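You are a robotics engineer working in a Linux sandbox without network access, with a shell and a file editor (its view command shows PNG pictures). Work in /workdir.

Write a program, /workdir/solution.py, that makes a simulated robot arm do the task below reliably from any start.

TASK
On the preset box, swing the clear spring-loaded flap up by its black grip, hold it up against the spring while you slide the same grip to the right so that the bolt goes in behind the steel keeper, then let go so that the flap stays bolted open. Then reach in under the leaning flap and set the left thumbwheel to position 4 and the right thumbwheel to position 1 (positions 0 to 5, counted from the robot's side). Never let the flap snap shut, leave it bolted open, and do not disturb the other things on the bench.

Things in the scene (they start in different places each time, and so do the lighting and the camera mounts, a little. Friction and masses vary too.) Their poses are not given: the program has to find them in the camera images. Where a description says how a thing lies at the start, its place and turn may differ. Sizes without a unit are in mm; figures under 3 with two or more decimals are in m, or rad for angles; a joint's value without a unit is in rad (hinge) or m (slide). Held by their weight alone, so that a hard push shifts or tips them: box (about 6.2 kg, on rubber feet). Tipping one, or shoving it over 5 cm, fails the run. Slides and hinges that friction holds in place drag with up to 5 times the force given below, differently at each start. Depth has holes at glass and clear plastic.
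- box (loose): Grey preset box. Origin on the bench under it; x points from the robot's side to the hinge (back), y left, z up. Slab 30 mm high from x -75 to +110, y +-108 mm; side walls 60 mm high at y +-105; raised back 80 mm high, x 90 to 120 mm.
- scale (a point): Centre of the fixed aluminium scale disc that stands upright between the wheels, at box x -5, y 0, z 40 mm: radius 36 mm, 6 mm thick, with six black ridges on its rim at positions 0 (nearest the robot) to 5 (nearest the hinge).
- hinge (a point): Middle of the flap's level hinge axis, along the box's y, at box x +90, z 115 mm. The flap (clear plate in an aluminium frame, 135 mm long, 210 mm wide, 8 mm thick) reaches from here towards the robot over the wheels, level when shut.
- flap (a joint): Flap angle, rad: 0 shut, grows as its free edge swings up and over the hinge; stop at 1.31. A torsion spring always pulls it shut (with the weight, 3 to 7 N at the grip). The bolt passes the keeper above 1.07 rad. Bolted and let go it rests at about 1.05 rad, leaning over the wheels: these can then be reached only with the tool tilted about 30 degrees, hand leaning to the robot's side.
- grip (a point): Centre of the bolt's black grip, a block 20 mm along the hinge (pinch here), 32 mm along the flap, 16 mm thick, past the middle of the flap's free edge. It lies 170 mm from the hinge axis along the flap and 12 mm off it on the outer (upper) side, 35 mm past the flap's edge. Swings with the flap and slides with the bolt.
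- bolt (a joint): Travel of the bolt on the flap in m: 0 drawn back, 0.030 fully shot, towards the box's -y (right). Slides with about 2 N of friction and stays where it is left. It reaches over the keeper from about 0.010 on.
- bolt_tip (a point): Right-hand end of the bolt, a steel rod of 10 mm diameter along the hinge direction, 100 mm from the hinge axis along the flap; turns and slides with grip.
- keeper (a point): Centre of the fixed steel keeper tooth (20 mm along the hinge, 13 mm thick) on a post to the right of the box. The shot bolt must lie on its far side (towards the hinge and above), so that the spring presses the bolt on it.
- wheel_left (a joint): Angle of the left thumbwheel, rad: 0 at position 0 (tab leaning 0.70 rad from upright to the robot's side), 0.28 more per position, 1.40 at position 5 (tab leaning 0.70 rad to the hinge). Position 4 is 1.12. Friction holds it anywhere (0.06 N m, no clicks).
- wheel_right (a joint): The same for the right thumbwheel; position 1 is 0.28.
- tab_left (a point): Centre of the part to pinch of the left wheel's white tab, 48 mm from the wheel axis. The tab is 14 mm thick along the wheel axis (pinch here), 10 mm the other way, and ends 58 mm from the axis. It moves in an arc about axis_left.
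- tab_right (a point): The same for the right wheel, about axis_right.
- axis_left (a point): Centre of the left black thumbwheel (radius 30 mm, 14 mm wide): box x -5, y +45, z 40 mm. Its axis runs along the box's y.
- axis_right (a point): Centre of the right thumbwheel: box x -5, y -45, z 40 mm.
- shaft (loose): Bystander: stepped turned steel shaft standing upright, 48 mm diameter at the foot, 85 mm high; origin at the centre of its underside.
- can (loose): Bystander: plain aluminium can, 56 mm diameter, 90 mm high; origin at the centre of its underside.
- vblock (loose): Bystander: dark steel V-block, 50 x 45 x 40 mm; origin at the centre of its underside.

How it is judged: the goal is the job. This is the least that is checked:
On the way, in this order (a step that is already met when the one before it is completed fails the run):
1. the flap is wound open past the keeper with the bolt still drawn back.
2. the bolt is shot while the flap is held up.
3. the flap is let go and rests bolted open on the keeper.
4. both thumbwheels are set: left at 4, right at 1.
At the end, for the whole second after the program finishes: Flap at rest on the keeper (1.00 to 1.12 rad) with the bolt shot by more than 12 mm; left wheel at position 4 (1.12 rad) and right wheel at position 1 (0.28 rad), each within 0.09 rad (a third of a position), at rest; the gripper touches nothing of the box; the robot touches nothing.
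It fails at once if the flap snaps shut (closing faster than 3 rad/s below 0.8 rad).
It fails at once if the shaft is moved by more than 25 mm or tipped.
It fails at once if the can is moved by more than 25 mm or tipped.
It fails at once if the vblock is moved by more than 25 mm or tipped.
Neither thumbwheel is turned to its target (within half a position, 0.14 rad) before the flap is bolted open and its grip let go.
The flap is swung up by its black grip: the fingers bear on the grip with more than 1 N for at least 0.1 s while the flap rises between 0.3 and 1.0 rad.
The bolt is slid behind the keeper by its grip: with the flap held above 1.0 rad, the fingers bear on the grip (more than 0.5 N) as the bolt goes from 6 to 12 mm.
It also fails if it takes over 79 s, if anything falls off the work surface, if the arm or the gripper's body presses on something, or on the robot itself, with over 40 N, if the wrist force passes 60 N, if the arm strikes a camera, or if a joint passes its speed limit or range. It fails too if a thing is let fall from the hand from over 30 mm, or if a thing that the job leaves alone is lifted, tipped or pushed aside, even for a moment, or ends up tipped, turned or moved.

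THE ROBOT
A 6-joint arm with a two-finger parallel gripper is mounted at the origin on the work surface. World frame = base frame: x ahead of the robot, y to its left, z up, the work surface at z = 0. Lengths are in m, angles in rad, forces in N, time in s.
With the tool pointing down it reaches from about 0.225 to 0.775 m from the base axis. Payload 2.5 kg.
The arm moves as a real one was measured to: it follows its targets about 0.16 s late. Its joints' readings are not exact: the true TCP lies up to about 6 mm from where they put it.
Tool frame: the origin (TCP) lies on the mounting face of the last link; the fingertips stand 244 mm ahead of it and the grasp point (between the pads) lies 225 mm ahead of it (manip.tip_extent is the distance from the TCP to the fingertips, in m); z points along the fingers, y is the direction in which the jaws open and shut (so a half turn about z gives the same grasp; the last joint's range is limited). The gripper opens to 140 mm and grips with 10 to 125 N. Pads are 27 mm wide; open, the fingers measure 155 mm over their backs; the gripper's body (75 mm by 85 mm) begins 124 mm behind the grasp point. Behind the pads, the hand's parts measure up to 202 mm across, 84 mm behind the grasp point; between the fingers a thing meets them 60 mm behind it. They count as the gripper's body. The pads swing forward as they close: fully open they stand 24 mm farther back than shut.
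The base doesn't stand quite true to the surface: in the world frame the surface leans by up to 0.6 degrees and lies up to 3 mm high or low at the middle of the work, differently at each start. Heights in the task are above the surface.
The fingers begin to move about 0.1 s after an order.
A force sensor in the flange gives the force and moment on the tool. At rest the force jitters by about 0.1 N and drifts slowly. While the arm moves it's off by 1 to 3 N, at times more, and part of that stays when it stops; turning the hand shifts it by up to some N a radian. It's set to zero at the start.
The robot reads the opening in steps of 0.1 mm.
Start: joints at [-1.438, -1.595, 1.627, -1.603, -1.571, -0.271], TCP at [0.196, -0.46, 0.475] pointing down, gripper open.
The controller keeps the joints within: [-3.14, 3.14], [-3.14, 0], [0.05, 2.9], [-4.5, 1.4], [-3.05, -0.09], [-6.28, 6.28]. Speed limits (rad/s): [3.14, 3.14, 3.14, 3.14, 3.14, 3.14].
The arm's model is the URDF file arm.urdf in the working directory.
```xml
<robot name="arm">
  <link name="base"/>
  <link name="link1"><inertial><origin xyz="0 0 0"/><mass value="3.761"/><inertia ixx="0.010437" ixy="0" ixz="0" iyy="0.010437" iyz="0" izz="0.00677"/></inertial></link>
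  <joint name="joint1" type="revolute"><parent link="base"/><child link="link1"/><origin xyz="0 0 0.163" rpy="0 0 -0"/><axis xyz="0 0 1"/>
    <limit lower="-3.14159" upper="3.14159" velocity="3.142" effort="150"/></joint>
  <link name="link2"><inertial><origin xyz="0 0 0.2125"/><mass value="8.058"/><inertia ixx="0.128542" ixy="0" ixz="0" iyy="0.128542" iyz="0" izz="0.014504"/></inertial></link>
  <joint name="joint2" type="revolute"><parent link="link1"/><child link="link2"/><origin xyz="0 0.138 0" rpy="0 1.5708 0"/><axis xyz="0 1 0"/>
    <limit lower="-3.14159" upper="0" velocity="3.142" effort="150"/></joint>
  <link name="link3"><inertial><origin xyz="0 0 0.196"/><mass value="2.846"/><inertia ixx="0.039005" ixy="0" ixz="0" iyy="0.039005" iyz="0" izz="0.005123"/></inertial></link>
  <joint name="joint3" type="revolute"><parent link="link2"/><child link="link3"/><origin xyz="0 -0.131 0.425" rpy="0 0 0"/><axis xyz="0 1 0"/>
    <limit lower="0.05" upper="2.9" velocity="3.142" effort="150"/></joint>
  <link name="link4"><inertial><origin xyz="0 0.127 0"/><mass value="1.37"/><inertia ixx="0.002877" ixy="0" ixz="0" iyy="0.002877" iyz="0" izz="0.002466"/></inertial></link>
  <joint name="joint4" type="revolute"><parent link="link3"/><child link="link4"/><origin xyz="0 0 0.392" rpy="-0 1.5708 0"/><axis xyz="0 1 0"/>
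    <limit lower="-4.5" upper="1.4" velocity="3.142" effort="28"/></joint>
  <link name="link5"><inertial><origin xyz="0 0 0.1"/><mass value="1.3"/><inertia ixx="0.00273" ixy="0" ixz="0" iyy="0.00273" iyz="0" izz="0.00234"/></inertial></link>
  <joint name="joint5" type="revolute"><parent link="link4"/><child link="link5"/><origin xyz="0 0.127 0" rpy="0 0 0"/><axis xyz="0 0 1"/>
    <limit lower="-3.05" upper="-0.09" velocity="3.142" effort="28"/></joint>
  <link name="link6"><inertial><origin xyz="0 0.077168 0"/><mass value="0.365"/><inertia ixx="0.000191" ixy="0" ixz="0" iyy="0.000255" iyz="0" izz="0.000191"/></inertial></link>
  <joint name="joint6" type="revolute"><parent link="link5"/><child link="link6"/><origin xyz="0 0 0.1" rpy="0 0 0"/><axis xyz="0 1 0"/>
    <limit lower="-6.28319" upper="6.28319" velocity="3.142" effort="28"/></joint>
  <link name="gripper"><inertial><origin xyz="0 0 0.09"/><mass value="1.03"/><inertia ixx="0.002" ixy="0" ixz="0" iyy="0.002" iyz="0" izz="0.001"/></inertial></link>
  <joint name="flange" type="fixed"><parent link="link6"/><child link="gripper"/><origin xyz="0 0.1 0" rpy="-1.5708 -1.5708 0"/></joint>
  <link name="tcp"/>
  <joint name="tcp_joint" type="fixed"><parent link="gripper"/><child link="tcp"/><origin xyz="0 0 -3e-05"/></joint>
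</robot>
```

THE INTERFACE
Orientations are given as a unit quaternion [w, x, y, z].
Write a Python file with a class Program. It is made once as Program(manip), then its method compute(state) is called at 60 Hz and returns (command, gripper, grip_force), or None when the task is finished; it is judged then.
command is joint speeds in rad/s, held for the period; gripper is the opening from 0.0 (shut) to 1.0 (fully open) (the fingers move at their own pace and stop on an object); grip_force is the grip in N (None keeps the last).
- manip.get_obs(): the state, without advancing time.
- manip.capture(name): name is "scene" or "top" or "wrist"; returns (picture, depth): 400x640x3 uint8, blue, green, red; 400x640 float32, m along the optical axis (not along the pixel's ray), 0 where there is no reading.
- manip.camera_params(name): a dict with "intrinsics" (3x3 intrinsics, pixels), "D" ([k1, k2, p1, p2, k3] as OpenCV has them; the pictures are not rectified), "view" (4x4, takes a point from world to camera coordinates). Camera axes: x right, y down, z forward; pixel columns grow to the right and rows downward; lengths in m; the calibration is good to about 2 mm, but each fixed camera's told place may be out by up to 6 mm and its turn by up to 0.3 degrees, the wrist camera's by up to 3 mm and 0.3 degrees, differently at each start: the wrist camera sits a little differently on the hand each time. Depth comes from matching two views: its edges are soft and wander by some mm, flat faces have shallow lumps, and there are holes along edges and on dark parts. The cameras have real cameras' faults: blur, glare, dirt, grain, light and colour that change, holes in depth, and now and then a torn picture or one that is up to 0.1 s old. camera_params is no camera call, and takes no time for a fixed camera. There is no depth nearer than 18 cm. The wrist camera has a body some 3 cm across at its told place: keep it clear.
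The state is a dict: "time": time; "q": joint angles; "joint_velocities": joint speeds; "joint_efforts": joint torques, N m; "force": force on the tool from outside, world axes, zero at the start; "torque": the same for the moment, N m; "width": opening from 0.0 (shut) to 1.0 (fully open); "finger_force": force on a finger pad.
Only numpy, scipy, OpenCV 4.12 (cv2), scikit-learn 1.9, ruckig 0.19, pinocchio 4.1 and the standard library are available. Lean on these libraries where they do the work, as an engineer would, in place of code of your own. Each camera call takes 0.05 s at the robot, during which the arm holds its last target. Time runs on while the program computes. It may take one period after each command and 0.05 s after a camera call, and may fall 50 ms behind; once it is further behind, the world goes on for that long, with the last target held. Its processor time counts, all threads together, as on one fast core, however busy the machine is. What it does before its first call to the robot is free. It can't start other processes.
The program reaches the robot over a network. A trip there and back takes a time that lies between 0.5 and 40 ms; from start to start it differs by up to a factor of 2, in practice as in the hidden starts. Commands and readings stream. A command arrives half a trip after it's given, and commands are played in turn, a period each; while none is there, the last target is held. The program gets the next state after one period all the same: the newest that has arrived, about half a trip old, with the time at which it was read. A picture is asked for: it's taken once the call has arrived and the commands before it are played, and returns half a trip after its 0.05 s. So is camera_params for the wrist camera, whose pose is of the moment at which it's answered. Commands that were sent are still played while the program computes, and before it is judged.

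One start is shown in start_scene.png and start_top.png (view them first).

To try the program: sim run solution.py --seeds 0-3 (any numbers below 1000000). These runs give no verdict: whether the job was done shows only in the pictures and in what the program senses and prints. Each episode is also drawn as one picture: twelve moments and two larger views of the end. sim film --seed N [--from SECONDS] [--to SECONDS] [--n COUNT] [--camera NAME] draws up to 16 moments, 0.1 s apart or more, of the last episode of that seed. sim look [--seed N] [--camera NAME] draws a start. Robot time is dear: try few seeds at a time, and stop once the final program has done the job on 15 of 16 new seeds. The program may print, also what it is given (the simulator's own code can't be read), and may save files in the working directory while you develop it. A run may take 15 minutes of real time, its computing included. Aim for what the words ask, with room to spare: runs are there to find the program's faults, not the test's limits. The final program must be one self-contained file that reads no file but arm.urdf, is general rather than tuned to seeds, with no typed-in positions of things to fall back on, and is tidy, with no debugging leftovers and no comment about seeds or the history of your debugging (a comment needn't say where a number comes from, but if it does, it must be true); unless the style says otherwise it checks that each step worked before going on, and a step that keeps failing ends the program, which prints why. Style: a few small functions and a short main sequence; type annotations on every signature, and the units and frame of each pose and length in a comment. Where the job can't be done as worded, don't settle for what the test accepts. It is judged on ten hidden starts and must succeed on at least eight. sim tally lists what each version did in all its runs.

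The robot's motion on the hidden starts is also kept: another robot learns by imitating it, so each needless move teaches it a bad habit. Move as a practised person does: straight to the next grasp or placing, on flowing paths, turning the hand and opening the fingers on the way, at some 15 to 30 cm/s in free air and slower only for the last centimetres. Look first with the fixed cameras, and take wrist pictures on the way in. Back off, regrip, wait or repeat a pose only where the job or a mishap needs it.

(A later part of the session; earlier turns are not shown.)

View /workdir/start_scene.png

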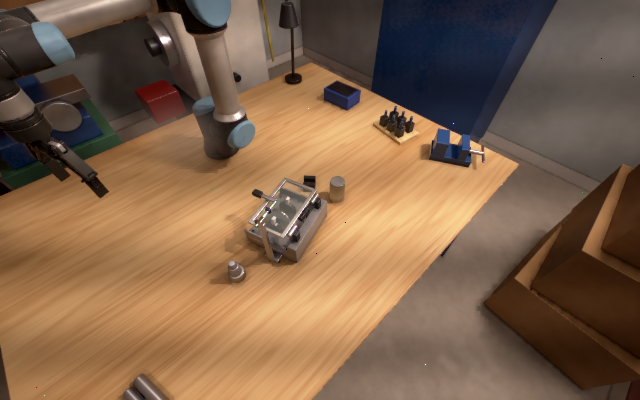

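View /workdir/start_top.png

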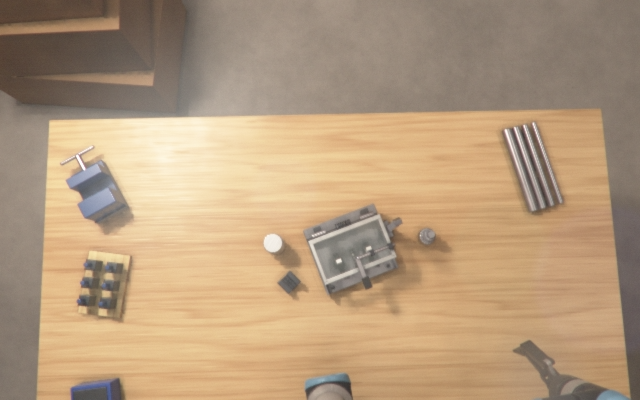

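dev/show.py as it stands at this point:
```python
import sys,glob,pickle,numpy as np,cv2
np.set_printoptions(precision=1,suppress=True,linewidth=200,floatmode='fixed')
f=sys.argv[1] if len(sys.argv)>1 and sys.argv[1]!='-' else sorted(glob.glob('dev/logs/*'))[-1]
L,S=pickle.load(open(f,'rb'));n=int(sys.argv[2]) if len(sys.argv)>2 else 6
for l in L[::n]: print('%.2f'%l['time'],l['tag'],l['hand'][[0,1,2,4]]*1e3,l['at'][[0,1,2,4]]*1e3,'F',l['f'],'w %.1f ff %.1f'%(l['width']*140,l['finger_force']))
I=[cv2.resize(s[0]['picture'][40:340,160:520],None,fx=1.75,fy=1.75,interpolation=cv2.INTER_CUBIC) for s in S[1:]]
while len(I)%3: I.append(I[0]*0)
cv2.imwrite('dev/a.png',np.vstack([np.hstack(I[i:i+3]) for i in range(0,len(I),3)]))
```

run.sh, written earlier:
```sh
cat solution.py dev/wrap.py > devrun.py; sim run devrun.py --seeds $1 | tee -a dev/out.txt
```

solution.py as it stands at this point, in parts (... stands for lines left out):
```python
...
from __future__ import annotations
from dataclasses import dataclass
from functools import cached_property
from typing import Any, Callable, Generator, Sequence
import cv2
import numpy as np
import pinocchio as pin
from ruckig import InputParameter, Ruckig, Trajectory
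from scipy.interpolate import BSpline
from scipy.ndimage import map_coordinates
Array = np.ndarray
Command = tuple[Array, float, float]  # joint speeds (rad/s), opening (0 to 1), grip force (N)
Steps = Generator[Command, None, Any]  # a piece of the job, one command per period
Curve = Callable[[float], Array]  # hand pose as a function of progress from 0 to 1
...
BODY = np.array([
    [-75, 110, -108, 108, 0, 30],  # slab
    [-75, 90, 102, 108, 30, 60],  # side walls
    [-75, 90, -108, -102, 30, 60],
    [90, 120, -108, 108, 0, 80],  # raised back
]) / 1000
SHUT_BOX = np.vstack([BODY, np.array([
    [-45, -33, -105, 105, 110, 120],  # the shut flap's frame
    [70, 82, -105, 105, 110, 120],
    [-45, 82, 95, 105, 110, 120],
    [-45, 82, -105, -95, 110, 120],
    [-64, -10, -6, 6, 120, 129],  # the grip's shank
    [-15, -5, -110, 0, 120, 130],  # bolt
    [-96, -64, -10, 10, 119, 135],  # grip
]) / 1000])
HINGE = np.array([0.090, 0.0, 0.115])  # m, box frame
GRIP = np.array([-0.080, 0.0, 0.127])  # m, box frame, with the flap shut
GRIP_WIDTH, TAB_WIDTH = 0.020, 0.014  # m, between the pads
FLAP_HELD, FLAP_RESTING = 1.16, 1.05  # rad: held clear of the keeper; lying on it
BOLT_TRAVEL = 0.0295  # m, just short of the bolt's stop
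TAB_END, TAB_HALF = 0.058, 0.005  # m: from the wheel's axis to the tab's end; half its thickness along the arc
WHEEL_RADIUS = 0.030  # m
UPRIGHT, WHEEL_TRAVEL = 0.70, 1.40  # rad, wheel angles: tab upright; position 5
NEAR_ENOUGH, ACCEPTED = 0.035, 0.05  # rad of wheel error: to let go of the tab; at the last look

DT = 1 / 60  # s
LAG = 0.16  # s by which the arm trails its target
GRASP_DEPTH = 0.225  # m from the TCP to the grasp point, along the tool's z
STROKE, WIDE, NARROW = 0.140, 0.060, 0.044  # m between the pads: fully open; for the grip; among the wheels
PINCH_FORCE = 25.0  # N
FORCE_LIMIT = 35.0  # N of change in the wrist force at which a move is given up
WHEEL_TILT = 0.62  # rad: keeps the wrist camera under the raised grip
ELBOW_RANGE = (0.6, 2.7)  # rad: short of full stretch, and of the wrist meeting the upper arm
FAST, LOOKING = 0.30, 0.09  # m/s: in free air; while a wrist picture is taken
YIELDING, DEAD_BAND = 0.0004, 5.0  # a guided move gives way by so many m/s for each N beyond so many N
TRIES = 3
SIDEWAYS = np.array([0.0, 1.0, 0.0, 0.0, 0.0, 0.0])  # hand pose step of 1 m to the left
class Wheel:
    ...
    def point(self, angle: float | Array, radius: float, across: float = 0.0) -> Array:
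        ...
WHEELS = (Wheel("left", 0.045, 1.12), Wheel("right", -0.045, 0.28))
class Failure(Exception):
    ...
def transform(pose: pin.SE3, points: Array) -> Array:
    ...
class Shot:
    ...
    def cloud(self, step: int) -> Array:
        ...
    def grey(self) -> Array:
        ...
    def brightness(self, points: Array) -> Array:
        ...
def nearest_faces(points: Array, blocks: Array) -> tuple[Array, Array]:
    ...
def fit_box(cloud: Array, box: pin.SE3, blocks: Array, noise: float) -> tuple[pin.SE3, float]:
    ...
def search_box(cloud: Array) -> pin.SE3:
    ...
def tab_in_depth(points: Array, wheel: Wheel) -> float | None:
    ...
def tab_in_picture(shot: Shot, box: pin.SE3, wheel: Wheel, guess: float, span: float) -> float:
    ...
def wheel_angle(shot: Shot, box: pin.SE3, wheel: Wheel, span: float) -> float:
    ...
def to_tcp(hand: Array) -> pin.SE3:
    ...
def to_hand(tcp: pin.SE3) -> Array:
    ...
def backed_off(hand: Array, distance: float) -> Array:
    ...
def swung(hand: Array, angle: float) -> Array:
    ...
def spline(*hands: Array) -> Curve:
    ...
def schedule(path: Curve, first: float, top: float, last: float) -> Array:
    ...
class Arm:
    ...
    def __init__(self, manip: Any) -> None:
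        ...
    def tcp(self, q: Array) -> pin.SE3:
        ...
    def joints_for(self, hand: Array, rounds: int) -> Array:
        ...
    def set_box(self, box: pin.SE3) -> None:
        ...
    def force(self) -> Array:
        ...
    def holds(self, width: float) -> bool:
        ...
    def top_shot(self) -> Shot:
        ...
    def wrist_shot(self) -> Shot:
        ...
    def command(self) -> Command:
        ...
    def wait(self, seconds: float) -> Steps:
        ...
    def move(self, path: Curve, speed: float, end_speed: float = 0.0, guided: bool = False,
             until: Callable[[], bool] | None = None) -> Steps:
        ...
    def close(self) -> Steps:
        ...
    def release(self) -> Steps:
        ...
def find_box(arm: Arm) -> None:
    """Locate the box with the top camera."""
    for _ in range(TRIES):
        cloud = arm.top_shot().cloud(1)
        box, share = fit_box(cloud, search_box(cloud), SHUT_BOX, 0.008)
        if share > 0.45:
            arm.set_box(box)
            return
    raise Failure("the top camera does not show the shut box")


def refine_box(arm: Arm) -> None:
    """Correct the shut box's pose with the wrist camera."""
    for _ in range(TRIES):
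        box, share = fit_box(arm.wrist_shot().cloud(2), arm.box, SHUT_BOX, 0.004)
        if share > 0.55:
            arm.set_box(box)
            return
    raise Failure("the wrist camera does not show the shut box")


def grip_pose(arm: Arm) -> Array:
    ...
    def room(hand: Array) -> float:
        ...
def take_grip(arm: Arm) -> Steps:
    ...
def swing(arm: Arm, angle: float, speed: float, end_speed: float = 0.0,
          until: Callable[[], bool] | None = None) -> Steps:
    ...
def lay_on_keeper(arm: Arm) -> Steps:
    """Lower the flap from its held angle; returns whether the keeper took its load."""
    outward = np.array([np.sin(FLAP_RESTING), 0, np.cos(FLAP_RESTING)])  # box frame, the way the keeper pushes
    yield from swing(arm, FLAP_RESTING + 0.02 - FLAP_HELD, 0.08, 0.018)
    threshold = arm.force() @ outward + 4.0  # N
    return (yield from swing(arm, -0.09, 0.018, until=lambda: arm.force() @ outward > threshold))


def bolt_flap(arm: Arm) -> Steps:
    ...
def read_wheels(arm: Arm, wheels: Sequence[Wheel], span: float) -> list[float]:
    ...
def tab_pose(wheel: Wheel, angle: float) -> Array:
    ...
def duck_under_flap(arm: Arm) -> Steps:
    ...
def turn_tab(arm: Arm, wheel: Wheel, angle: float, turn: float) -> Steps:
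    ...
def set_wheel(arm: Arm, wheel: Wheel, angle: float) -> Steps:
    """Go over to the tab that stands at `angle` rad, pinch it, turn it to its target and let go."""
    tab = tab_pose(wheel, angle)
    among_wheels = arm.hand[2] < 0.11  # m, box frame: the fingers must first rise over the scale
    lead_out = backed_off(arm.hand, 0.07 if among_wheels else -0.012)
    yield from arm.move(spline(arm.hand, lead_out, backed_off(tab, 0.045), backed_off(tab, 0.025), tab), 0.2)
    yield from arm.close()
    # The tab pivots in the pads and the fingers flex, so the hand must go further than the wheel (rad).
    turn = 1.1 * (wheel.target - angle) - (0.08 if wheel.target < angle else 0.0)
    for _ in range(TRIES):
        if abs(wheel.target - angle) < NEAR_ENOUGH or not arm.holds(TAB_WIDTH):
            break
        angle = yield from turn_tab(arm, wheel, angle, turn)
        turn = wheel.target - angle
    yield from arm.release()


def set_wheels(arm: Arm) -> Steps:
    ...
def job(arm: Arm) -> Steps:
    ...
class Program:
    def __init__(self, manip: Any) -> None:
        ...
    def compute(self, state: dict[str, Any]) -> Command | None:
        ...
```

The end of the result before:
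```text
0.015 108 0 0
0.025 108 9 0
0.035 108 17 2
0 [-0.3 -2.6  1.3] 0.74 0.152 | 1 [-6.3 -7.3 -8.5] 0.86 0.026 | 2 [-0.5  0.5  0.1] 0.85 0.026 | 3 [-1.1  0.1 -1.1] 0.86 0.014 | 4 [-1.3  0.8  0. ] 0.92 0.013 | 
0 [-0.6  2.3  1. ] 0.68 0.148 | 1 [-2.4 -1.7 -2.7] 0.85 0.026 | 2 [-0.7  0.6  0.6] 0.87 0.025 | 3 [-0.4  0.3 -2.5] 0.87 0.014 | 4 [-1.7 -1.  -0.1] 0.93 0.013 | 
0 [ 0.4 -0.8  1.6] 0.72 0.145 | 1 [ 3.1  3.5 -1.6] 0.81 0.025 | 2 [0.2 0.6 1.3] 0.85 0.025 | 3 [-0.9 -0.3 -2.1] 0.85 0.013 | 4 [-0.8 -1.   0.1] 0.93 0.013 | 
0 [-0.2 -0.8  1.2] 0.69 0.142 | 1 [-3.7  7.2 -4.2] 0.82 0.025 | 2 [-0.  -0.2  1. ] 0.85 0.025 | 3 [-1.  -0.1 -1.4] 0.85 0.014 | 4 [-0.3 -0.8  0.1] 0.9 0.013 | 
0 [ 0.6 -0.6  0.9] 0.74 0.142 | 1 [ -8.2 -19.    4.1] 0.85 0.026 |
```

```bash
cd /workdir; python - <<'E'
s=open('solution.py').read()
a='''    for _ in range(TRIES):
        box, share = fit_box(arm.wrist_shot().cloud(2), arm.box, SHUT_BOX, 0.004)'''
assert a in s
s=s.replace(a,'''    box = arm.box
    for _ in range(TRIES):
        box, share = fit_box(arm.wrist_shot().cloud(2), box, SHUT_BOX, 0.004)''')
open('solution.py','w').write(s)
E
sh dev/run.sh 105,102,108; python dev/clear.py 3; for f in $(ls dev/logs/* | tail -3); do python dev/show.py $f 6 | grep take_grip | tail -16|cut -c1-130; echo; done
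```

```text
seed 105: ran (18.67 s, 0.26 s of it while the program computed)
  peaks (forces smoothed over 0.04 s; joint_speed as a share of its limit): {'wrist_N': 19.02, 'joint_speed': 0.51}
  printed:
      fit 11 (array([ 0.597,  0.112, -0.004]), np.float64(-0.308)) 0.74
      fit 11 [ -8.541 -18.604   2.501] 0.83
      fit 11 [-1.032  1.297  1.104] 0.86
      keeper True 1.039 tilt -0.15
      fit 4 [-0.525  0.145 -2.477] 0.85
         tab left 0.417 -> 0.431
         tab right 0.933 -> 0.983
      fit 4 [-0.545 -0.364 -0.631] 0.92
         tab left 1.126 -> 1.104
      fit 4 [-1.863  1.725 -2.381] 0.88
         tab right 0.327 -> 0.315
      fit 4 [-1.707  1.701 -2.244] 0.86
         tab right 0.294 -> 0.254
      fit 4 [-1.438  1.865 -2.633] 0.84
         tab left 1.062 -> 1.106
         tab right 0.261 -> 0.263
    Done: flap bolted open, left wheel at 1.106 rad, right wheel at 0.263 rad.
    LOG /workdir/dev/logs/1799218812001240205.pkl
seed 102: ran (18.52 s, 0.28 s of it while the program computed)
  peaks (forces smoothed over 0.04 s; joint_speed as a share of its limit): {'wrist_N': 19.31, 'joint_speed': 0.53}
  printed:
      fit 11 (array([0.589, 0.127, 0.007]), np.float64(0.431)) 0.69
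      fit 11 [ -1.865  -9.321 -15.436] 0.81
      fit 11 [-2.985  0.633  2.543] 0.88
      keeper True 1.004 tilt -0.12
      fit 4 [-0.369 -1.323 -4.551] 0.87
         tab left 0.468 -> 0.494
         tab right 0.999 -> 1.045
      fit 4 [-1.978 -2.673 -2.328] 0.92
         tab left 1.120 -> 1.102
      fit 4 [-1.437  0.806 -2.509] 0.87
         tab right 0.311 -> 0.297
      fit 4 [-0.685  0.292 -2.929] 0.87
         tab left 1.058 -> 1.108
         tab right 0.258 -> 0.272
    Done: flap bolted open, left wheel at 1.108 rad, right wheel at 0.272 rad.
    LOG /workdir/dev/logs/1799218810487541922.pkl
seed 108: ran (18.07 s, 0.25 s of it while the program computed)
  peaks (forces smoothed over 0.04 s; joint_speed as a share of its limit): {'wrist_N': 20.42, 'joint_speed': 0.56}
  printed:
      fit 11 (array([0.586, 0.081, 0.011]), np.float64(0.115)) 0.63
      fit 11 [  0.811  10.177 -14.92 ] 0.78
      fit 11 [-0.192  0.974  0.758] 0.84
      keeper True 1.038 tilt -0.19
      fit 4 [-1.585 -0.022 -1.265] 0.84
         tab left 0.587 -> 0.609
         tab right 1.110 -> 1.140
      fit 4 [-1.358 -0.564  0.337] 0.91
         tab left 1.105 -> 1.105
      fit 4 [-1.695 -0.182  0.023] 0.87
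         tab right 0.274 -> 0.248
      fit 4 [-1.632 -0.289 -0.064] 0.86
         tab left 1.062 -> 1.102
         tab right 0.260 -> 0.260
    Done: flap bolted open, left wheel at 1.102 rad, right wheel at 0.260 rad.
    LOG /workdir/dev/logs/1799218809867366788.pkl
seed 102 drawn, picture: /workdir/pics/film_31_102.png
seed 105 drawn, picture: /workdir/pics/film_31_105.png
seed 108 drawn, picture: /workdir/pics/film_31_108.png
3 run
Fmax [-21.6  -1.    1.8] bolt_flap/swing/move 5.2417
pad-plate 15@8.8 pad-bolt 10@8.6 pad-post 40@13.9 pad-box 28@15.8 pad-disc 9@13.6 link-bolt 34@9.1 link-post 23@14.1 elbow 0.76..2.68
Fmax [-19.7   1.8   0.5] bolt_flap/swing/move 5.3333
pad-plate 9@9.2 pad-bolt 11@9.1 pad-post 40@14.4 pad-box 28@16.2 pad-disc 9@14.2 link-bolt 27@9.6 link-post 27@14.7 elbow 0.80..2.66
Fmax [-4.1 26.7  3.6] set_wheels/set_wheel/close/wait 14.2583
pad-plate 11@8.9 pad-bolt 8@9.3 pad-post 40@14.1 pad-box 28@12.8 pad-disc 7@16.4 link-bolt 30@9.2 link-post 30@14.2 elbow 0.86..2.54
2.98 take_grip/move [-133.8    0.0  220.3  860.0] [-142.7   -1.8  234.3  856.8] F [-0.9 -0.4 -1.0] w 60.0 ff 0.0
3.08 take_grip/move [-129.8  -11.7  227.3  859.4] [-137.9  -12.5  241.3  858.3] F [-0.8 -0.9 -1.2] w 60.0 ff 0.0
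3.24 take_grip/move [-125.4  -10.4  218.2  859.5] [-131.7  -11.8  230.6  858.9] F [-1.5 -1.5 -0.7] w 60.0 ff 0.0
3.34 take_grip/move [-120.6   -7.2  206.1  859.7] [-128.1  -11.3  224.1  859.7] F [-1.3 -1.3  0.3] w 60.0 ff 0.0
3.44 take_grip/move [-115.9   -3.6  193.6  859.8] [-123.7   -9.4  214.4  859.8] F [-0.8 -0.6 -0.1] w 60.0 ff 0.0
3.54 take_grip/move [-110.4   -1.1  181.1  859.9] [-119.1   -6.4  202.7  859.7] F [-1.5 -0.9 -1.3] w 60.0 ff 0.0
3.64 take_grip/move [-103.9   -0.3  168.8  860.0] [-114.0   -3.5  190.4  859.7] F [-0.3 -1.0 -1.3] w 60.0 ff 0.0
3.74 take_grip/move [-97.1  -0.1 156.7 860.0] [-108.1   -1.6  178.1  859.9] F [-0.8 -1.0 -0.5] w 60.0 ff 0.0
3.84 take_grip/move [-90.2  -0.0 144.6 860.0] [-101.7   -0.7  165.9  859.9] F [-0.1 -1.9 -0.8] w 60.0 ff 0.0
3.94 take_grip/move [-84.0  -0.0 133.9 860.0] [-94.9  -0.4 153.9 860.0] F [-1.8 -0.8 -1.0] w 60.0 ff 0.0
4.04 take_grip/move [-80.7  -0.0 128.2 860.0] [-88.5  -0.3 142.3 859.7] F [-0.6 -0.0 -1.3] w 60.0 ff 0.0
4.14 take_grip/move [-80.0  -0.0 127.0 860.0] [-83.7  -0.1 133.4 859.1] F [-0.3 -0.7 -1.0] w 60.0 ff 0.0
4.24 take_grip/close/wait [-80.0   0.0 127.0 860.0] [-81.3  -0.0 128.9 859.0] F [-1.0 -0.7 -1.9] w 60.0 ff 0.0
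4.34 take_grip/close/wait [-80.0   0.0 127.0 860.0] [-80.4   0.0 127.4 859.4] F [-0.5 -1.0 -1.0] w 60.0 ff 0.0
4.44 take_grip/close [-80.0   0.0 127.0 860.0] [-80.1   0.0 127.1 859.9] F [-0.3  0.2  0.1] w 43.9 ff 0.0
4.54 take_grip/close/wait [-80.0   0.0 127.0 860.0] [-80.1  -0.3 127.0 859.8] F [-9.6 -3.6  4.6] w 19.2 ff 18.2

3.09 take_grip/move [-134.6    0.0  221.6  900.0] [-144.2   -1.8  235.5  896.4] F [ 0.1 -0.5  0.0] w 60.0 ff 0.0
3.19 take_grip/move [-130.0    0.0  213.6  900.0] [-138.5   -0.8  227.5  898.7] F [ 0.2 -0.7  0.9] w 60.0 ff 0.0
3.36 take_grip/move [-124.1    6.7  220.1  900.3] [-130.0    7.1  231.5  899.7] F [ 0.4 -0.3  0.3] w 60.0 ff 0.0
3.46 take_grip/move [-119.8    4.7  207.8  900.2] [-126.7    6.8  225.6  900.3] F [-0.2  0.5  0.6] w 60.0 ff 0.0
3.56 take_grip/move [-115.6    2.4  194.7  900.1] [-122.7    5.5  216.1  900.3] F [-0.2 -0.3  0.5] w 60.0 ff 0.0
3.66 take_grip/move [-110.5    0.7  181.8  900.0] [-118.6    3.5  204.1  900.1] F [-0.4 -0.2  0.1] w 60.0 ff 0.0
3.76 take_grip/move [-104.1    0.2  169.3  900.0] [-114.0    1.6  191.4  900.0] F [ 0.2 -0.8  0.6] w 60.0 ff 0.0
3.86 take_grip/move [-97.3   0.0 157.1 900.0] [-108.4    0.3  178.7  899.8] F [-0.1 -1.4 -0.0] w 60.0 ff 0.0
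3.96 take_grip/move [-90.3   0.0 144.9 900.0] [-102.0   -0.2  166.4  899.8] F [ 0.8 -0.7 -0.2] w 60.0 ff 0.0
4.06 take_grip/move [-84.1   0.0 134.1 900.0] [-95.3  -0.4 154.1 899.7] F [-0.4 -0.8  0.4] w 60.0 ff 0.0
4.16 take_grip/move [-80.7   0.0 128.2 900.0] [-88.7  -0.4 142.5 899.6] F [ 0.3 -1.0 -0.2] w 60.0 ff 0.0
4.26 take_grip/move [-80.0   0.0 127.0 900.0] [-83.8  -0.2 133.5 899.3] F [0.8 0.4 0.1] w 60.0 ff 0.0
4.36 take_grip/close/wait [-80.0   0.0 127.0 900.0] [-81.3  -0.0 129.0 899.3] F [ 1.1 -0.9 -0.5] w 60.0 ff 0.0
4.46 take_grip/close/wait [-80.0   0.0 127.0 900.0] [-80.4   0.0 127.5 899.6] F [ 0.2 -1.2 -0.4] w 60.0 ff 0.0
4.56 take_grip/close [-80.0   0.0 127.0 900.0] [-80.1   0.0 127.2 899.9] F [0.2 0.1 0.1] w 43.9 ff 0.0
4.66 take_grip/close/wait [-80.0   0.0 127.0 900.0] [-80.1  -0.1 127.0 899.9] F [-9.0 -4.9  3.1] w 19.3 ff 20.8

3.08 take_grip/move [-138.5    0.0  228.3  900.0] [-147.0   -6.4  242.7  890.3] F [-5.8 -1.5 -4.1] w 60.0 ff 0.0
3.18 take_grip/move [-133.8    0.0  220.3  900.0] [-142.0   -1.8  234.2  896.6] F [-6.6 -1.3 -4.5] w 60.0 ff 0.0
3.28 take_grip/move [-120.6   21.8  209.6  902.4] [-128.6   21.6  223.4  901.3] F [-5.6 -1.5 -4.4] w 60.0 ff 0.0
3.44 take_grip/move [-116.7   18.4  201.0  902.1] [-122.5   21.8  212.8  902.0] F [-6.5 -0.7 -4.1] w 60.0 ff 0.0
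3.54 take_grip/move [-114.1    9.8  191.5  901.1] [-119.2   20.4  206.5  902.3] F [-6.6 -0.1 -3.1] w 60.0 ff 0.0
3.64 take_grip/move [-110.3    2.5  180.8  900.3] [-116.1   15.1  198.0  901.4] F [-5.4 -0.0 -4.4] w 60.0 ff 0.0
3.74 take_grip/move [-103.9    0.6  168.7  900.1] [-112.7    7.9  188.3  900.6] F [-5.8 -1.8 -3.6] w 60.0 ff 0.0
3.84 take_grip/move [-97.1   0.1 156.6 900.0] [-107.8    3.3  177.3  900.4] F [-6.3 -1.9 -4.6] w 60.0 ff 0.0
3.94 take_grip/move [-90.1   0.0 144.6 900.0] [-101.6    1.2  165.5  900.2] F [-5.6 -1.9 -4.1] w 60.0 ff 0.0
4.04 take_grip/move [-84.0   0.0 133.9 900.0] [-95.0   0.5 153.6 900.1] F [-6.5 -1.9 -3.7] w 60.0 ff 0.0
4.14 take_grip/move [-80.7   0.0 128.1 900.0] [-88.5   0.2 142.1 899.8] F [-6.0 -2.2 -4.8] w 60.0 ff 0.0
4.24 take_grip/move [-80.0   0.0 127.0 900.0] [-83.7   0.0 133.3 899.3] F [-5.7 -1.3 -4.9] w 60.0 ff 0.0
4.34 take_grip/close/wait [-80.0   0.0 127.0 900.0] [-81.3  -0.1 128.9 899.2] F [-5.8 -1.5 -4.5] w 60.0 ff 0.0
4.44 take_grip/close/wait [-80.0   0.0 127.0 900.0] [-80.4  -0.0 127.5 899.6] F [-6.2 -1.4 -4.4] w 60.0 ff 0.0
4.54 take_grip/close [-80.0   0.0 127.0 900.0] [-80.1  -0.0 127.1 899.8] F [ 0.4  0.2 -0.0] w 43.9 ff 0.0
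4.64 take_grip/close/wait [-80.0   0.0 127.0 900.0] [-80.1   0.3 127.0 899.9] F [-8.4  3.8  3.8] w 19.2 ff 17.8
```

```bash
cd /workdir; python dev/show.py dev/logs/1799218810487541922.pkl 5 | awk '$1>4.6 && $1<9.2' | cut -c1-150; python dev/show.py dev/logs/1799218812001240205.pkl 8 | awk '$1>10.6 && $1<16.6'| cut -c1-150
```

```text
4.67 take_grip/close/wait [-80.0   0.0 127.0 900.0] [-80.1  -0.2 127.0 899.8] F [-5.3 -1.6  1.0] w 19.3 ff 26.7
4.82 bolt_flap/swing/move [-77.0  -0.4 124.5 899.8] [-77.1  -0.6 124.5 899.7] F [-5.3 -1.7  2.0] w 19.3 ff 26.7
4.90 bolt_flap/swing/move [-77.0  -0.4 125.3 894.8] [-77.1  -0.6 124.5 899.6] F [-5.7 -1.7  2.2] w 19.3 ff 26.7
4.98 bolt_flap/swing/move [-76.8  -0.4 128.6 874.9] [-77.1  -0.6 124.6 897.9] F [-3.3 -2.3  0.2] w 19.3 ff 26.5
5.07 bolt_flap/swing/move [-76.2  -0.4 134.5 840.0] [-77.2  -0.6 125.5 888.8] F [-0.2 -2.1 -3.8] w 19.3 ff 25.9
5.15 bolt_flap/swing/move [-75.3  -0.4 141.1 800.1] [-76.9  -0.7 128.5 867.9] F [-6.4 -0.4 -2.4] w 19.3 ff 26.5
5.23 bolt_flap/swing/move [-74.3  -0.4 147.7 760.0] [-76.3  -0.9 133.1 836.2] F [-14.8   1.0  -0.8] w 19.3 ff 27.4
5.32 bolt_flap/swing/move [-73.3  -0.3 154.3 720.0] [-75.5  -1.0 138.9 799.3] F [-19.3   2.0  -0.3] w 19.3 ff 27.8
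5.40 bolt_flap/swing/move [-72.0  -0.3 160.9 679.9] [-74.6  -1.0 145.4 760.6] F [-16.7   1.6  -0.2] w 19.3 ff 27.5
5.48 bolt_flap/swing/move [-70.3  -0.3 167.4 639.9] [-73.4  -1.0 152.2 721.5] F [-8.2 -0.6 -3.0] w 19.3 ff 26.6
5.57 bolt_flap/swing/move [-68.0  -0.3 173.7 599.9] [-71.9  -1.0 159.0 682.1] F [ 1.1 -2.5 -7.0] w 19.3 ff 25.6
5.65 bolt_flap/swing/move [-65.4  -0.3 180.2 558.5] [-70.1  -1.0 165.5 642.3] F [ 4.6 -4.3 -7.8] w 19.3 ff 25.2
5.73 bolt_flap/swing/move [-61.7  -0.4 188.1 506.3] [-68.0  -1.0 172.0 602.0] F [ 6.9 -4.6 -8.9] w 19.3 ff 25.0
5.82 bolt_flap/swing/move [-56.4  -0.5 197.8 440.8] [-65.4  -1.1 178.7 557.1] F [ 2.2 -4.3 -8.9] w 19.3 ff 25.3
5.90 bolt_flap/swing/move [-50.3  -0.5 207.8 371.2] [-61.7  -1.2 186.6 502.8] F [-6.1 -3.3 -3.9] w 19.3 ff 26.2
5.98 bolt_flap/swing/move [-43.5  -0.5 217.5 301.5] [-56.8  -1.4 195.8 440.0] F [-11.5  -2.0  -1.1] w 19.3 ff 26.8
6.07 bolt_flap/swing/move [-36.1  -0.5 226.6 231.8] [-51.0  -1.5 205.6 373.2] F [-10.7  -1.0  -1.8] w 19.3 ff 26.7
6.15 bolt_flap/swing/move [-28.1  -0.5 235.1 162.1] [-44.3  -1.5 215.3 304.7] F [-8.9 -2.0 -3.1] w 19.3 ff 26.4
6.23 bolt_flap/swing/move [-19.4  -0.5 243.1  92.4] [-36.9  -1.6 224.5 235.6] F [-7.1 -3.0 -4.9] w 19.3 ff 26.0
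6.32 bolt_flap/swing/move [-10.3  -0.5 250.4  22.7] [-28.9  -1.6 233.2 165.9] F [-5.3 -3.7 -7.0] w 19.3 ff 25.7
6.40 bolt_flap/swing/move [ -0.6  -0.5 257.0 -47.0] [-20.2  -1.6 241.3  96.3] F [-3.2 -3.6 -8.7] w 19.3 ff 25.5
6.48 bolt_flap/swing/move [   9.5   -0.6  262.9 -116.1] [-11.0  -1.7 248.8  26.5] F [-3.2 -5.2 -9.4] w 19.3 ff 25.3
6.57 bolt_flap/swing/move [  18.8   -0.7  267.5 -177.7] [ -1.3  -1.7 255.6 -43.1] F [ -2.6  -5.3 -10.8] w 19.3 ff 25.2
6.65 bolt_flap/swing/move [  25.8   -0.8  270.4 -222.8] [   8.6   -1.8  261.5 -110.1] F [ -3.3  -4.2 -10.5] w 19.3 ff 25.2
6.73 bolt_flap/swing/move [  30.1   -0.8  272.0 -249.6] [  17.5   -1.8  265.9 -168.6] F [-3.8 -5.4 -7.6] w 19.3 ff 25.3
6.82 bolt_flap/swing/move [  31.6   -0.8  272.6 -259.2] [  24.1   -1.8  268.9 -213.0] F [-4.7 -4.6 -6.2] w 19.3 ff 25.5
6.90 bolt_flap/move [  31.7   -0.9  272.6 -260.1] [  28.2   -1.8  270.5 -240.8] F [-5.9 -5.2 -4.1] w 19.3 ff 25.6
6.98 bolt_flap/move [  31.7   -1.7  272.6 -260.1] [  30.1   -1.8  271.2 -254.4] F [-5.1 -6.2 -5.6] w 19.3 ff 25.6
7.07 bolt_flap/move [  31.7   -5.7  272.6 -260.1] [  30.8   -1.9  271.6 -259.8] F [-5.1 -4.1 -7.2] w 19.3 ff 25.5
7.15 bolt_flap/move [  31.7  -11.5  272.6 -260.1] [  31.0   -2.7  271.7 -261.9] F [-5.1  4.7 -6.2] w 19.2 ff 25.6
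7.23 bolt_flap/move [  31.7  -17.4  272.6 -260.1] [  31.1   -5.2  271.8 -262.6] F [-4.8  8.6 -6.5] w 19.2 ff 25.6
7.32 bolt_flap/move [  31.7  -23.3  272.6 -260.1] [  31.2  -10.1  271.8 -262.8] F [-4.3  8.3 -6.6] w 19.2 ff 25.6
7.40 bolt_flap/move [  31.7  -28.3  272.6 -260.1] [  31.2  -15.7  271.8 -262.9] F [-5.1  8.5 -7.2] w 19.2 ff 25.6
7.48 bolt_flap/move [  31.7  -30.2  272.6 -260.1] [  31.2  -21.3  271.8 -262.9] F [-5.0  7.8 -6.9] w 19.2 ff 25.6
7.57 bolt_flap/lay_on_keeper/lay_on_keeper/swing/move [  31.7  -30.3  272.6 -260.0] [  31.2  -25.7  271.8 -262.9] F [-5.2  7.4 -6.5] w 19.2 ff 25.6
7.65 bolt_flap/lay_on_keeper/lay_on_keeper/swing/move [  30.9  -30.2  272.2 -254.9] [  31.2  -27.9  271.8 -262.8] F [-4.4  7.4 -6.9] w 19.2 ff 25.6
7.73 bolt_flap/lay_on_keeper/lay_on_keeper/swing/move [  28.1  -30.1  271.0 -236.4] [  31.0  -28.7  271.6 -261.3] F [-4.6  7.4 -5.7] w 19.2 ff 25.8
7.82 bolt_flap/lay_on_keeper/lay_on_keeper/swing/move [  24.1  -30.0  269.4 -210.9] [  29.9  -29.0  271.1 -253.2] F [-5.1  7.5 -3.4] w 19.2 ff 25.9
7.90 bolt_flap/lay_on_keeper/lay_on_keeper/swing/move [  20.5  -29.9  267.8 -187.2] [  27.3  -29.0  270.1 -236.3] F [-4.6  7.5 -4.2] w 19.2 ff 25.9
7.98 bolt_flap/lay_on_keeper/lay_on_keeper/swing/move [  18.5  -29.8  266.8 -174.0] [  23.9  -29.0  268.8 -214.7] F [-4.4  7.2 -5.5] w 19.2 ff 25.8
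8.07 bolt_flap/lay_on_keeper/lay_on_keeper/swing/move [  17.6  -29.7  266.3 -167.8] [  20.8  -28.9  267.4 -195.0] F [-3.7  6.1 -8.4] w 19.2 ff 25.6
8.15 bolt_flap/lay_on_keeper/lay_on_keeper/swing/move [  16.7  -29.7  265.8 -162.1] [  18.7  -28.9  266.5 -181.6] F [-4.0  5.6 -6.9] w 19.2 ff 25.6
8.23 bolt_flap/lay_on_keeper/lay_on_keeper/swing/move [  15.9  -29.6  265.4 -156.4] [  17.4  -28.8  265.8 -172.7] F [-3.8  5.8 -5.5] w 19.2 ff 25.8
8.32 bolt_flap/lay_on_keeper/lay_on_keeper/swing/move [  15.0  -29.6  264.9 -150.6] [  16.3  -28.8  265.3 -165.7] F [-3.7  5.6 -4.2] w 19.2 ff 25.9
8.40 bolt_flap/lay_on_keeper/lay_on_keeper/swing/move [  14.2  -29.6  264.5 -144.9] [  15.4  -28.8  264.8 -159.5] F [-4.1  5.0 -3.8] w 19.2 ff 25.9
8.48 bolt_flap/lay_on_keeper/lay_on_keeper/swing/move [  13.3  -29.6  264.1 -139.1] [  14.5  -28.8  264.4 -153.6] F [-4.8  5.1 -3.7] w 19.2 ff 25.9
8.57 bolt_flap/lay_on_keeper/lay_on_keeper/swing/move [  12.5  -29.5  263.6 -133.4] [  13.7  -28.8  264.0 -147.8] F [-4.7  5.1 -4.0] w 19.2 ff 26.0
8.65 bolt_flap/lay_on_keeper/lay_on_keeper/swing/move [  11.6  -29.5  263.2 -127.7] [  12.8  -28.7  263.5 -142.0] F [-4.9  4.8 -3.3] w 19.2 ff 26.0
8.73 bolt_flap/lay_on_keeper/lay_on_keeper/swing/move [  10.8  -29.5  262.7 -121.9] [  12.0  -28.7  263.1 -136.2] F [-4.6  5.2 -2.9] w 19.2 ff 26.0
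8.82 bolt_flap/lay_on_keeper/lay_on_keeper/swing/move [   9.9  -29.5  262.2 -116.2] [  11.1  -28.7  262.6 -130.5] F [-4.5  5.4 -3.3] w 19.2 ff 26.0
8.90 bolt_flap/release/wait [   9.2  -29.5  261.9 -111.6] [  10.4  -28.7  262.2 -124.4] F [-3.0  5.9 -1.3] w 19.2 ff 26.2
8.98 bolt_flap/release/wait [   9.2  -29.5  261.9 -111.6] [   9.9  -28.7  262.0 -117.7] F [ 1.0  5.1 -0.1] w 19.2 ff 26.4
9.07 bolt_flap/release/wait [   9.2  -29.5  261.9 -111.6] [   9.6  -29.3  262.0 -113.8] F [-0.0  0.5  0.5] w 31.2 ff 0.0
9.15 duck_under_flap/move [   9.2  -29.5  261.9 -111.1] [   9.3  -29.5  262.0 -112.4] F [0.2 0.8 0.3] w 43.9 ff 0.0
10.68 set_wheels/set_wheel/move [-27.6  45.0 102.5 620.0] [-42.7  43.4 122.4 620.1] F [0.1 1.1 1.4] w 44.0 ff 0.0
10.82 set_wheels/set_wheel/move [-24.7  45.0  98.4 620.0] [-31.4  44.7 107.3 619.3] F [ 1.7 -0.1  0.5] w 44.0 ff 0.0
10.95 set_wheels/set_wheel/close/wait [-24.6  45.0  98.3 620.0] [-26.3  44.8 100.2 619.3] F [0.8 0.1 1.3] w 44.0 ff 0.0
11.08 set_wheels/set_wheel/close [-24.6  45.0  98.3 620.0] [-25.0  44.9  98.6 619.7] F [-0.4 -0.1  0.1] w 43.0 ff 0.0
11.22 set_wheels/set_wheel/close/wait [-24.6  45.0  98.3 620.0] [-24.8  46.5  98.6 620.2] F [-3.6 21.5  3.6] w 12.2 ff 27.7
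11.35 set_wheels/set_wheel/turn_tab/move [-24.4  45.2  98.4 620.0] [-24.9  46.8  98.7 620.4] F [-1.2 13.4  0.7] w 12.3 ff 27.4
11.48 set_wheels/set_wheel/turn_tab/move [-19.4  45.6  99.5 620.0] [-24.6  47.0  98.7 620.1] F [-6.2 11.9  2.9] w 12.3 ff 27.8
11.62 set_wheels/set_wheel/turn_tab/move [-11.6  46.0 100.4 620.0] [-21.2  47.3  99.4 619.5] F [-12.5   9.4   7.6] w 12.3 ff 28.5
11.75 set_wheels/set_wheel/turn_tab/move [ -3.7  46.2 100.1 620.0] [-14.4  47.5 100.3 619.6] F [-11.2   8.9   6.1] w 12.3 ff 28.8
11.88 set_wheels/set_wheel/turn_tab/move [  4.1  46.4  98.5 620.0] [ -6.5  47.6 100.4 620.1] F [-10.3   7.1   7.0] w 12.3 ff 29.2
12.02 set_wheels/set_wheel/turn_tab/move [ 11.3  46.5  95.8 620.0] [  1.4  47.6  99.5 620.7] F [-9.0  6.9  7.8] w 12.3 ff 29.5
12.15 set_wheels/set_wheel/turn_tab/move [ 13.6  46.6  94.7 620.0] [  8.8  47.7  97.5 621.4] F [-7.3  5.9  8.6] w 12.3 ff 29.7
12.28 set_wheels/set_wheel/turn_tab/wait [ 13.7  46.7  94.7 620.0] [ 12.6  47.7  96.2 621.7] F [-7.0  5.8  9.5] w 12.3 ff 29.7
12.47 set_wheels/set_wheel/release/wait [ 13.7  46.7  94.7 620.0] [ 13.7  47.7  95.7 621.7] F [-6.6  5.5  8.7] w 12.3 ff 29.7
12.61 set_wheels/set_wheel/release/wait [ 13.7  46.7  94.7 620.0] [ 13.7  47.2  95.3 621.1] F [-0.4  0.5 -0.5] w 20.2 ff 0.0
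12.74 set_wheels/set_wheel/move [ 13.4  46.7  95.1 620.0] [ 13.6  46.7  94.8 620.0] F [ 0.0  0.2 -0.9] w 43.9 ff 0.0
12.88 set_wheels/set_wheel/move [  8.9  46.4 101.3 620.0] [ 13.2  46.7  95.1 619.8] F [ 0.5  0.2 -0.9] w 44.0 ff 0.0
13.01 set_wheels/set_wheel/move [ -2.5  43.5 117.0 620.0] [  9.7  46.3  99.8 619.3] F [ 0.6  0.4 -1.5] w 44.0 ff 0.0
13.14 set_wheels/set_wheel/move [-16.3  30.7 134.8 620.0] [  0.4  43.9 112.7 619.3] F [ 0.4  1.0 -0.9] w 44.0 ff 0.0
13.28 set_wheels/set_wheel/move [-22.6   6.2 140.8 620.0] [-11.7  33.7 129.4 620.1] F [-0.1  1.2  0.0] w 44.0 ff 0.0
13.41 set_wheels/set_wheel/move [-21.1 -19.8 135.7 620.0] [-19.5  13.0 138.5 620.8] F [-1.3 -0.5  0.2] w 44.0 ff 0.0
13.54 set_wheels/set_wheel/move [-13.7 -41.0 122.9 620.0] [-20.4 -11.9 136.6 620.5] F [-0.5  0.6  1.2] w 44.0 ff 0.0
13.68 set_wheels/set_wheel/move [ -2.0 -44.9 106.1 620.0] [-14.8 -33.3 126.2 620.5] F [-0.4 -0.8  0.7] w 44.0 ff 0.0
13.81 set_wheels/set_wheel/move [  3.2 -45.0  98.8 620.0] [ -5.2 -42.5 111.3 620.0] F [ 0.2 -0.1 -1.3] w 44.0 ff 0.0
13.94 set_wheels/set_wheel/close/wait [  3.7 -45.0  98.1 620.0] [  1.0 -44.6 101.6 619.3] F [ 0.3  0.6 -0.6] w 44.0 ff 0.0
14.07 set_wheels/set_wheel/close/wait [  3.7 -45.0  98.1 620.0] [  3.1 -45.0  98.7 619.6] F [-0.5 -0.3 -0.6] w 44.0 ff 0.0
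14.21 set_wheels/set_wheel/close [  3.7 -45.0  98.1 620.0] [  3.6 -45.0  98.2 619.9] F [0.1 0.2 0.2] w 23.7 ff 0.0
14.34 set_wheels/set_wheel/turn_tab/move [  3.7 -44.9  98.1 620.0] [  3.5 -42.6  98.5 620.6] F [-1.3 17.1  1.3] w 12.3 ff 27.4
14.47 set_wheels/set_wheel/turn_tab/move [  1.2 -44.3  98.8 620.0] [  3.5 -42.5  98.5 620.6] F [ 0.7 16.1  0.4] w 12.3 ff 27.3
14.61 set_wheels/set_wheel/turn_tab/move [ -6.4 -43.7  99.9 620.0] [  1.6 -42.4  99.0 620.7] F [ 9.3 15.3 -6.0] w 12.3 ff 26.4
14.74 set_wheels/set_wheel/turn_tab/move [-14.3 -43.2  99.7 620.0] [ -4.3 -42.2  99.8 620.7] F [ 9.9 13.8 -6.2] w 12.3 ff 26.1
14.88 set_wheels/set_wheel/turn_tab/move [-22.1 -42.8  98.4 620.0] [-11.6 -41.9 100.2 621.4] F [11.4 10.8 -4.5] w 12.3 ff 25.9
15.01 set_wheels/set_wheel/turn_tab/move [-29.7 -42.4  95.9 620.0] [-19.1 -41.7  99.6 622.4] F [11.3  9.5 -2.1] w 12.3 ff 25.8
15.14 set_wheels/set_wheel/turn_tab/move [-36.5 -42.2  92.5 620.0] [-26.3 -41.6  98.0 623.8] F [10.3  8.2  2.6] w 12.3 ff 25.9
15.28 set_wheels/set_wheel/turn_tab/move [-38.7 -42.1  91.1 620.0] [-32.8 -41.4  95.6 625.5] F [7.8 6.9 8.5] w 12.3 ff 26.3
15.41 set_wheels/set_wheel/turn_tab/wait [-38.8 -42.1  91.1 620.0] [-36.1 -41.4  94.1 626.2] F [ 6.0  6.0 10.2] w 12.3 ff 26.6
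15.60 set_wheels/set_wheel/turn_tab/move [-38.8 -42.0  91.1 620.0] [-37.1 -41.3  93.6 626.3] F [ 6.9  5.3 10.3] w 12.3 ff 26.6
15.73 set_wheels/set_wheel/turn_tab/move [-40.3 -41.9  90.7 620.0] [-37.3 -41.3  93.6 626.3] F [6.8 5.3 9.7] w 12.3 ff 26.5
15.87 set_wheels/set_wheel/turn_tab/wait [-40.5 -41.9  90.6 620.0] [-38.4 -41.3  93.0 625.8] F [7.5 4.8 7.8] w 12.3 ff 26.4
16.00 set_wheels/set_wheel/turn_tab/wait [-40.5 -41.9  90.6 620.0] [-39.0 -41.3  92.7 625.4] F [7.2 5.2 7.5] w 12.3 ff 26.3
16.19 set_wheels/set_wheel/release/wait [-40.5 -41.9  90.6 620.0] [-39.2 -41.3  92.7 625.4] F [8.1 4.8 7.1] w 12.3 ff 26.3
16.32 set_wheels/move [-40.6 -41.9  90.6 620.0] [-40.5 -41.9  90.7 620.1] F [ 0.6  0.4 -0.7] w 40.8 ff 0.0
16.46 set_wheels/move [-42.7 -41.9  93.6 620.0] [-40.6 -41.9  90.7 619.9] F [ 1.0  0.3 -0.5] w 44.0 ff 0.0
16.59 set_wheels/move [-51.2 -41.9 105.5 620.0] [-42.5 -41.9  93.0 619.4] F [ 1.1  0.4 -1.5] w 44.0 ff 0.0
```

```bash
cd /workdir; python - <<'E'
s=open('solution.py').read()
def rep(a,b):
    global s
    assert s.count(a)==1,a
    s=s.replace(a,b)
rep("swing(arm, -0.09,","swing(arm, -0.13,")
rep("FORCE_LIMIT = 35.0","FORCE_LIMIT = 42.0")
rep('''        turn = wheel.target - angle
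    yield from arm.release()
''','''        turn = wheel.target - angle
    yield from arm.release()
    led_aside = (arm.hand[1] - wheel.y) * SIDEWAYS[:3]  # m, box frame: the tab has shown where the box really is
    arm.set_box(arm.box * pin.SE3(np.eye(3), led_aside))
''')
open('solution.py','w').write(s)
E
awk 'length>120' solution.py; sed -n '1,125p' solution.py; sim run solution.py --seeds 200-207
```

```text
"""Bolt the preset box's flap open, then set its two thumbwheels.

Units are m, rad, N and s unless a comment says otherwise. Frames: "world" is the robot's base frame;
"box" has its origin on the bench under the box, x towards the hinge, y left, z up.
A "hand pose" is six numbers in the box frame: the grasp point's x, y, z (m), then roll, tilt, yaw (rad).
At zero angles the fingers point down and shut along y, with the camera on the hinge's side;
a positive tilt leans the hand to the robot's side.
"""
from __future__ import annotations

from dataclasses import dataclass
from functools import cached_property
from typing import Any, Callable, Generator, Sequence

import cv2
import numpy as np
import pinocchio as pin
from ruckig import InputParameter, Ruckig, Trajectory
from scipy.interpolate import BSpline
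from scipy.ndimage import map_coordinates

Array = np.ndarray
Command = tuple[Array, float, float]  # joint speeds (rad/s), opening (0 to 1), grip force (N)
Steps = Generator[Command, None, Any]  # a piece of the job, one command per period
Curve = Callable[[float], Array]  # hand pose as a function of progress from 0 to 1

# The box as blocks: x0, x1, y0, y1, z0, z1 in the box frame, written in mm and kept in m.
BODY = np.array([
    [-75, 110, -108, 108, 0, 30],  # slab
    [-75, 90, 102, 108, 30, 60],  # side walls
    [-75, 90, -108, -102, 30, 60],
    [90, 120, -108, 108, 0, 80],  # raised back
]) / 1000
SHUT_BOX = np.vstack([BODY, np.array([
    [-45, -33, -105, 105, 110, 120],  # the shut flap's frame
    [70, 82, -105, 105, 110, 120],
    [-45, 82, 95, 105, 110, 120],
    [-45, 82, -105, -95, 110, 120],
    [-64, -10, -6, 6, 120, 129],  # the grip's shank
    [-15, -5, -110, 0, 120, 130],  # bolt
    [-96, -64, -10, 10, 119, 135],  # grip
]) / 1000])
HINGE = np.array([0.090, 0.0, 0.115])  # m, box frame
GRIP = np.array([-0.080, 0.0, 0.127])  # m, box frame, with the flap shut
GRIP_WIDTH, TAB_WIDTH = 0.020, 0.014  # m, between the pads
FLAP_HELD, FLAP_RESTING = 1.16, 1.05  # rad: held clear of the keeper; lying on it
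BOLT_TRAVEL = 0.0295  # m, just short of the bolt's stop
TAB_END, TAB_HALF = 0.058, 0.005  # m: from the wheel's axis to the tab's end; half its thickness along the arc
WHEEL_RADIUS = 0.030  # m
UPRIGHT, WHEEL_TRAVEL = 0.70, 1.40  # rad, wheel angles: tab upright; position 5
NEAR_ENOUGH, ACCEPTED = 0.035, 0.05  # rad of wheel error: to let go of the tab; at the last look

DT = 1 / 60  # s
LAG = 0.16  # s by which the arm trails its target
GRASP_DEPTH = 0.225  # m from the TCP to the grasp point, along the tool's z
STROKE, WIDE, NARROW = 0.140, 0.060, 0.044  # m between the pads: fully open; for the grip; among the wheels
PINCH_FORCE = 25.0  # N
FORCE_LIMIT = 42.0  # N of change in the wrist force at which a move is given up
WHEEL_TILT = 0.62  # rad: keeps the wrist camera under the raised grip
ELBOW_RANGE = (0.6, 2.7)  # rad: short of full stretch, and of the wrist meeting the upper arm
FAST, LOOKING = 0.30, 0.09  # m/s: in free air; while a wrist picture is taken
YIELDING, DEAD_BAND = 0.0004, 5.0  # a guided move gives way by so many m/s for each N beyond so many N
TRIES = 3
SIDEWAYS = np.array([0.0, 1.0, 0.0, 0.0, 0.0, 0.0])  # hand pose step of 1 m to the left


@dataclass(frozen=True)
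class Wheel:
    name: str
    y: float  # m, box frame
    target: float  # rad

    def point(self, angle: float | Array, radius: float, across: float = 0.0) -> Array:
        """Point (m, box frame) of the tab, `radius` m from the axis and `across` m to the hinge's side."""
        s, c = np.sin(angle - UPRIGHT), np.cos(angle - UPRIGHT)
        return np.stack([-0.005 + radius * s + across * c, self.y + 0 * s, 0.040 + radius * c - across * s], axis=-1)


WHEELS = (Wheel("left", 0.045, 1.12), Wheel("right", -0.045, 0.28))


class Failure(Exception):
    """A step that could not be done; the message says why."""


# ---------------------------------------------------------------- seeing

def transform(pose: pin.SE3, points: Array) -> Array:
    """Points (m) taken from the pose's own frame to its parent's."""
    return points @ pose.rotation.T + pose.translation


@dataclass
class Shot:
    picture: Array
    depth: Array  # m along the optical axis
    intrinsics: Array  # pixels
    camera: pin.SE3  # m, camera to world

    def cloud(self, step: int) -> Array:
        """Depth readings of every `step`th row and column as points (m, world frame)."""
        v, u = np.array(np.nonzero(self.depth[::step, ::step])) * step
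        rays = np.c_[u, v, np.ones(len(u))] @ np.linalg.inv(self.intrinsics).T
        return transform(self.camera, rays * self.depth[v, u, None])

    @cached_property
    def grey(self) -> Array:
        return cv2.GaussianBlur(cv2.cvtColor(self.picture, cv2.COLOR_BGR2GRAY).astype(np.float32), (0, 0), 0.6)

    def brightness(self, points: Array) -> Array:
        """Grey value of the picture at points (m, world frame)."""
        u, v, w = np.moveaxis(transform(self.camera.inverse(), points) @ self.intrinsics.T, -1, 0)
        return map_coordinates(self.grey, [v / w, u / w], order=1)


def nearest_faces(points: Array, blocks: Array) -> tuple[Array, Array]:
    """Signed distance (m) from each point (m, box frame) to the blocks, and the outward normal there."""
    low, high = blocks[:, ::2], blocks[:, 1::2]
    offset = points[:, None] - (low + high) / 2
    gap = np.abs(offset) - (high - low) / 2
    distance = np.linalg.norm(np.maximum(gap, 0), axis=2) + np.minimum(gap.max(axis=2), 0)
    nearest = np.arange(len(points)), distance.argmin(axis=1)
    gap, distance = gap[nearest], distance[nearest]
    normal = np.where(distance[:, None] > 0, np.maximum(gap, 0), gap == gap.max(axis=1, keepdims=True))
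    return distance, np.sign(offset[nearest]) * normal / np.linalg.norm(normal, axis=1, keepdims=True)
seed 200: ran (17.85 s, 0.13 s of it while the program computed)
  peaks (forces smoothed over 0.04 s; joint_speed as a share of its limit): {'wrist_N': 16.67, 'joint_speed': 0.53}
  printed:
    Done: flap bolted open, left wheel at 1.084 rad, right wheel at 0.286 rad.
seed 201: ran (18.23 s, 0.19 s of it while the program computed)
  peaks (forces smoothed over 0.04 s; joint_speed as a share of its limit): {'wrist_N': 14.77, 'joint_speed': 0.56}
  printed:
    Done: flap bolted open, left wheel at 1.101 rad, right wheel at 0.276 rad.
seed 202: ran (15.69 s, 0.14 s of it while the program computed)
  peaks (forces smoothed over 0.04 s; joint_speed as a share of its limit): {'wrist_N': 1.68, 'joint_speed': 0.35}
  printed:
    Stopped: could not pinch the grip.
seed 203: ran (18.75 s, 0.2 s of it while the program computed)
  peaks (forces smoothed over 0.04 s; joint_speed as a share of its limit): {'wrist_N': 16.79, 'joint_speed': 0.51}
  printed:
    Done: flap bolted open, left wheel at 1.109 rad, right wheel at 0.264 rad.
seed 204: ran (19.42 s, 0.17 s of it while the program computed)
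  peaks (forces smoothed over 0.04 s; joint_speed as a share of its limit): {'wrist_N': 20.93, 'joint_speed': 0.51}
  printed:
    Done: flap bolted open, left wheel at 1.116 rad, right wheel at 0.270 rad.
seed 205: ran (18.19 s, 0.11 s of it while the program computed)
  peaks (forces smoothed over 0.04 s; joint_speed as a share of its limit): {'wrist_N': 17.4, 'joint_speed': 0.53}
  printed:
    Done: flap bolted open, left wheel at 1.119 rad, right wheel at 0.259 rad.
seed 206: ran (24.21 s, 0.09 s of it while the program computed)
  peaks (forces smoothed over 0.04 s; joint_speed as a share of its limit): {'wrist_N': 16.25, 'joint_speed': 0.53}
  printed:
    Stopped: the wheels will not stay set: left wheel at 1.158 rad, right wheel at 0.109 rad.
seed 207: ran (17.72 s, 0.11 s of it while the program computed)
  peaks (forces smoothed over 0.04 s; joint_speed as a share of its limit): {'wrist_N': 15.7, 'joint_speed': 0.52}
  printed:
    Done: flap bolted open, left wheel at 1.089 rad, right wheel at 0.286 rad.
seed 200 drawn, picture: /workdir/pics/film_39_200.png
seed 201 drawn, picture: /workdir/pics/film_39_201.png
seed 202 drawn, picture: /workdir/pics/film_39_202.png
seed 203 drawn, picture: /workdir/pics/film_39_203.png
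seed 204 drawn, picture: /workdir/pics/film_39_204.png
seed 205 drawn, picture: /workdir/pics/film_39_205.png
seed 206 drawn, picture: /workdir/pics/film_39_206.png
seed 207 drawn, picture: /workdir/pics/film_39_207.png
8 run
```

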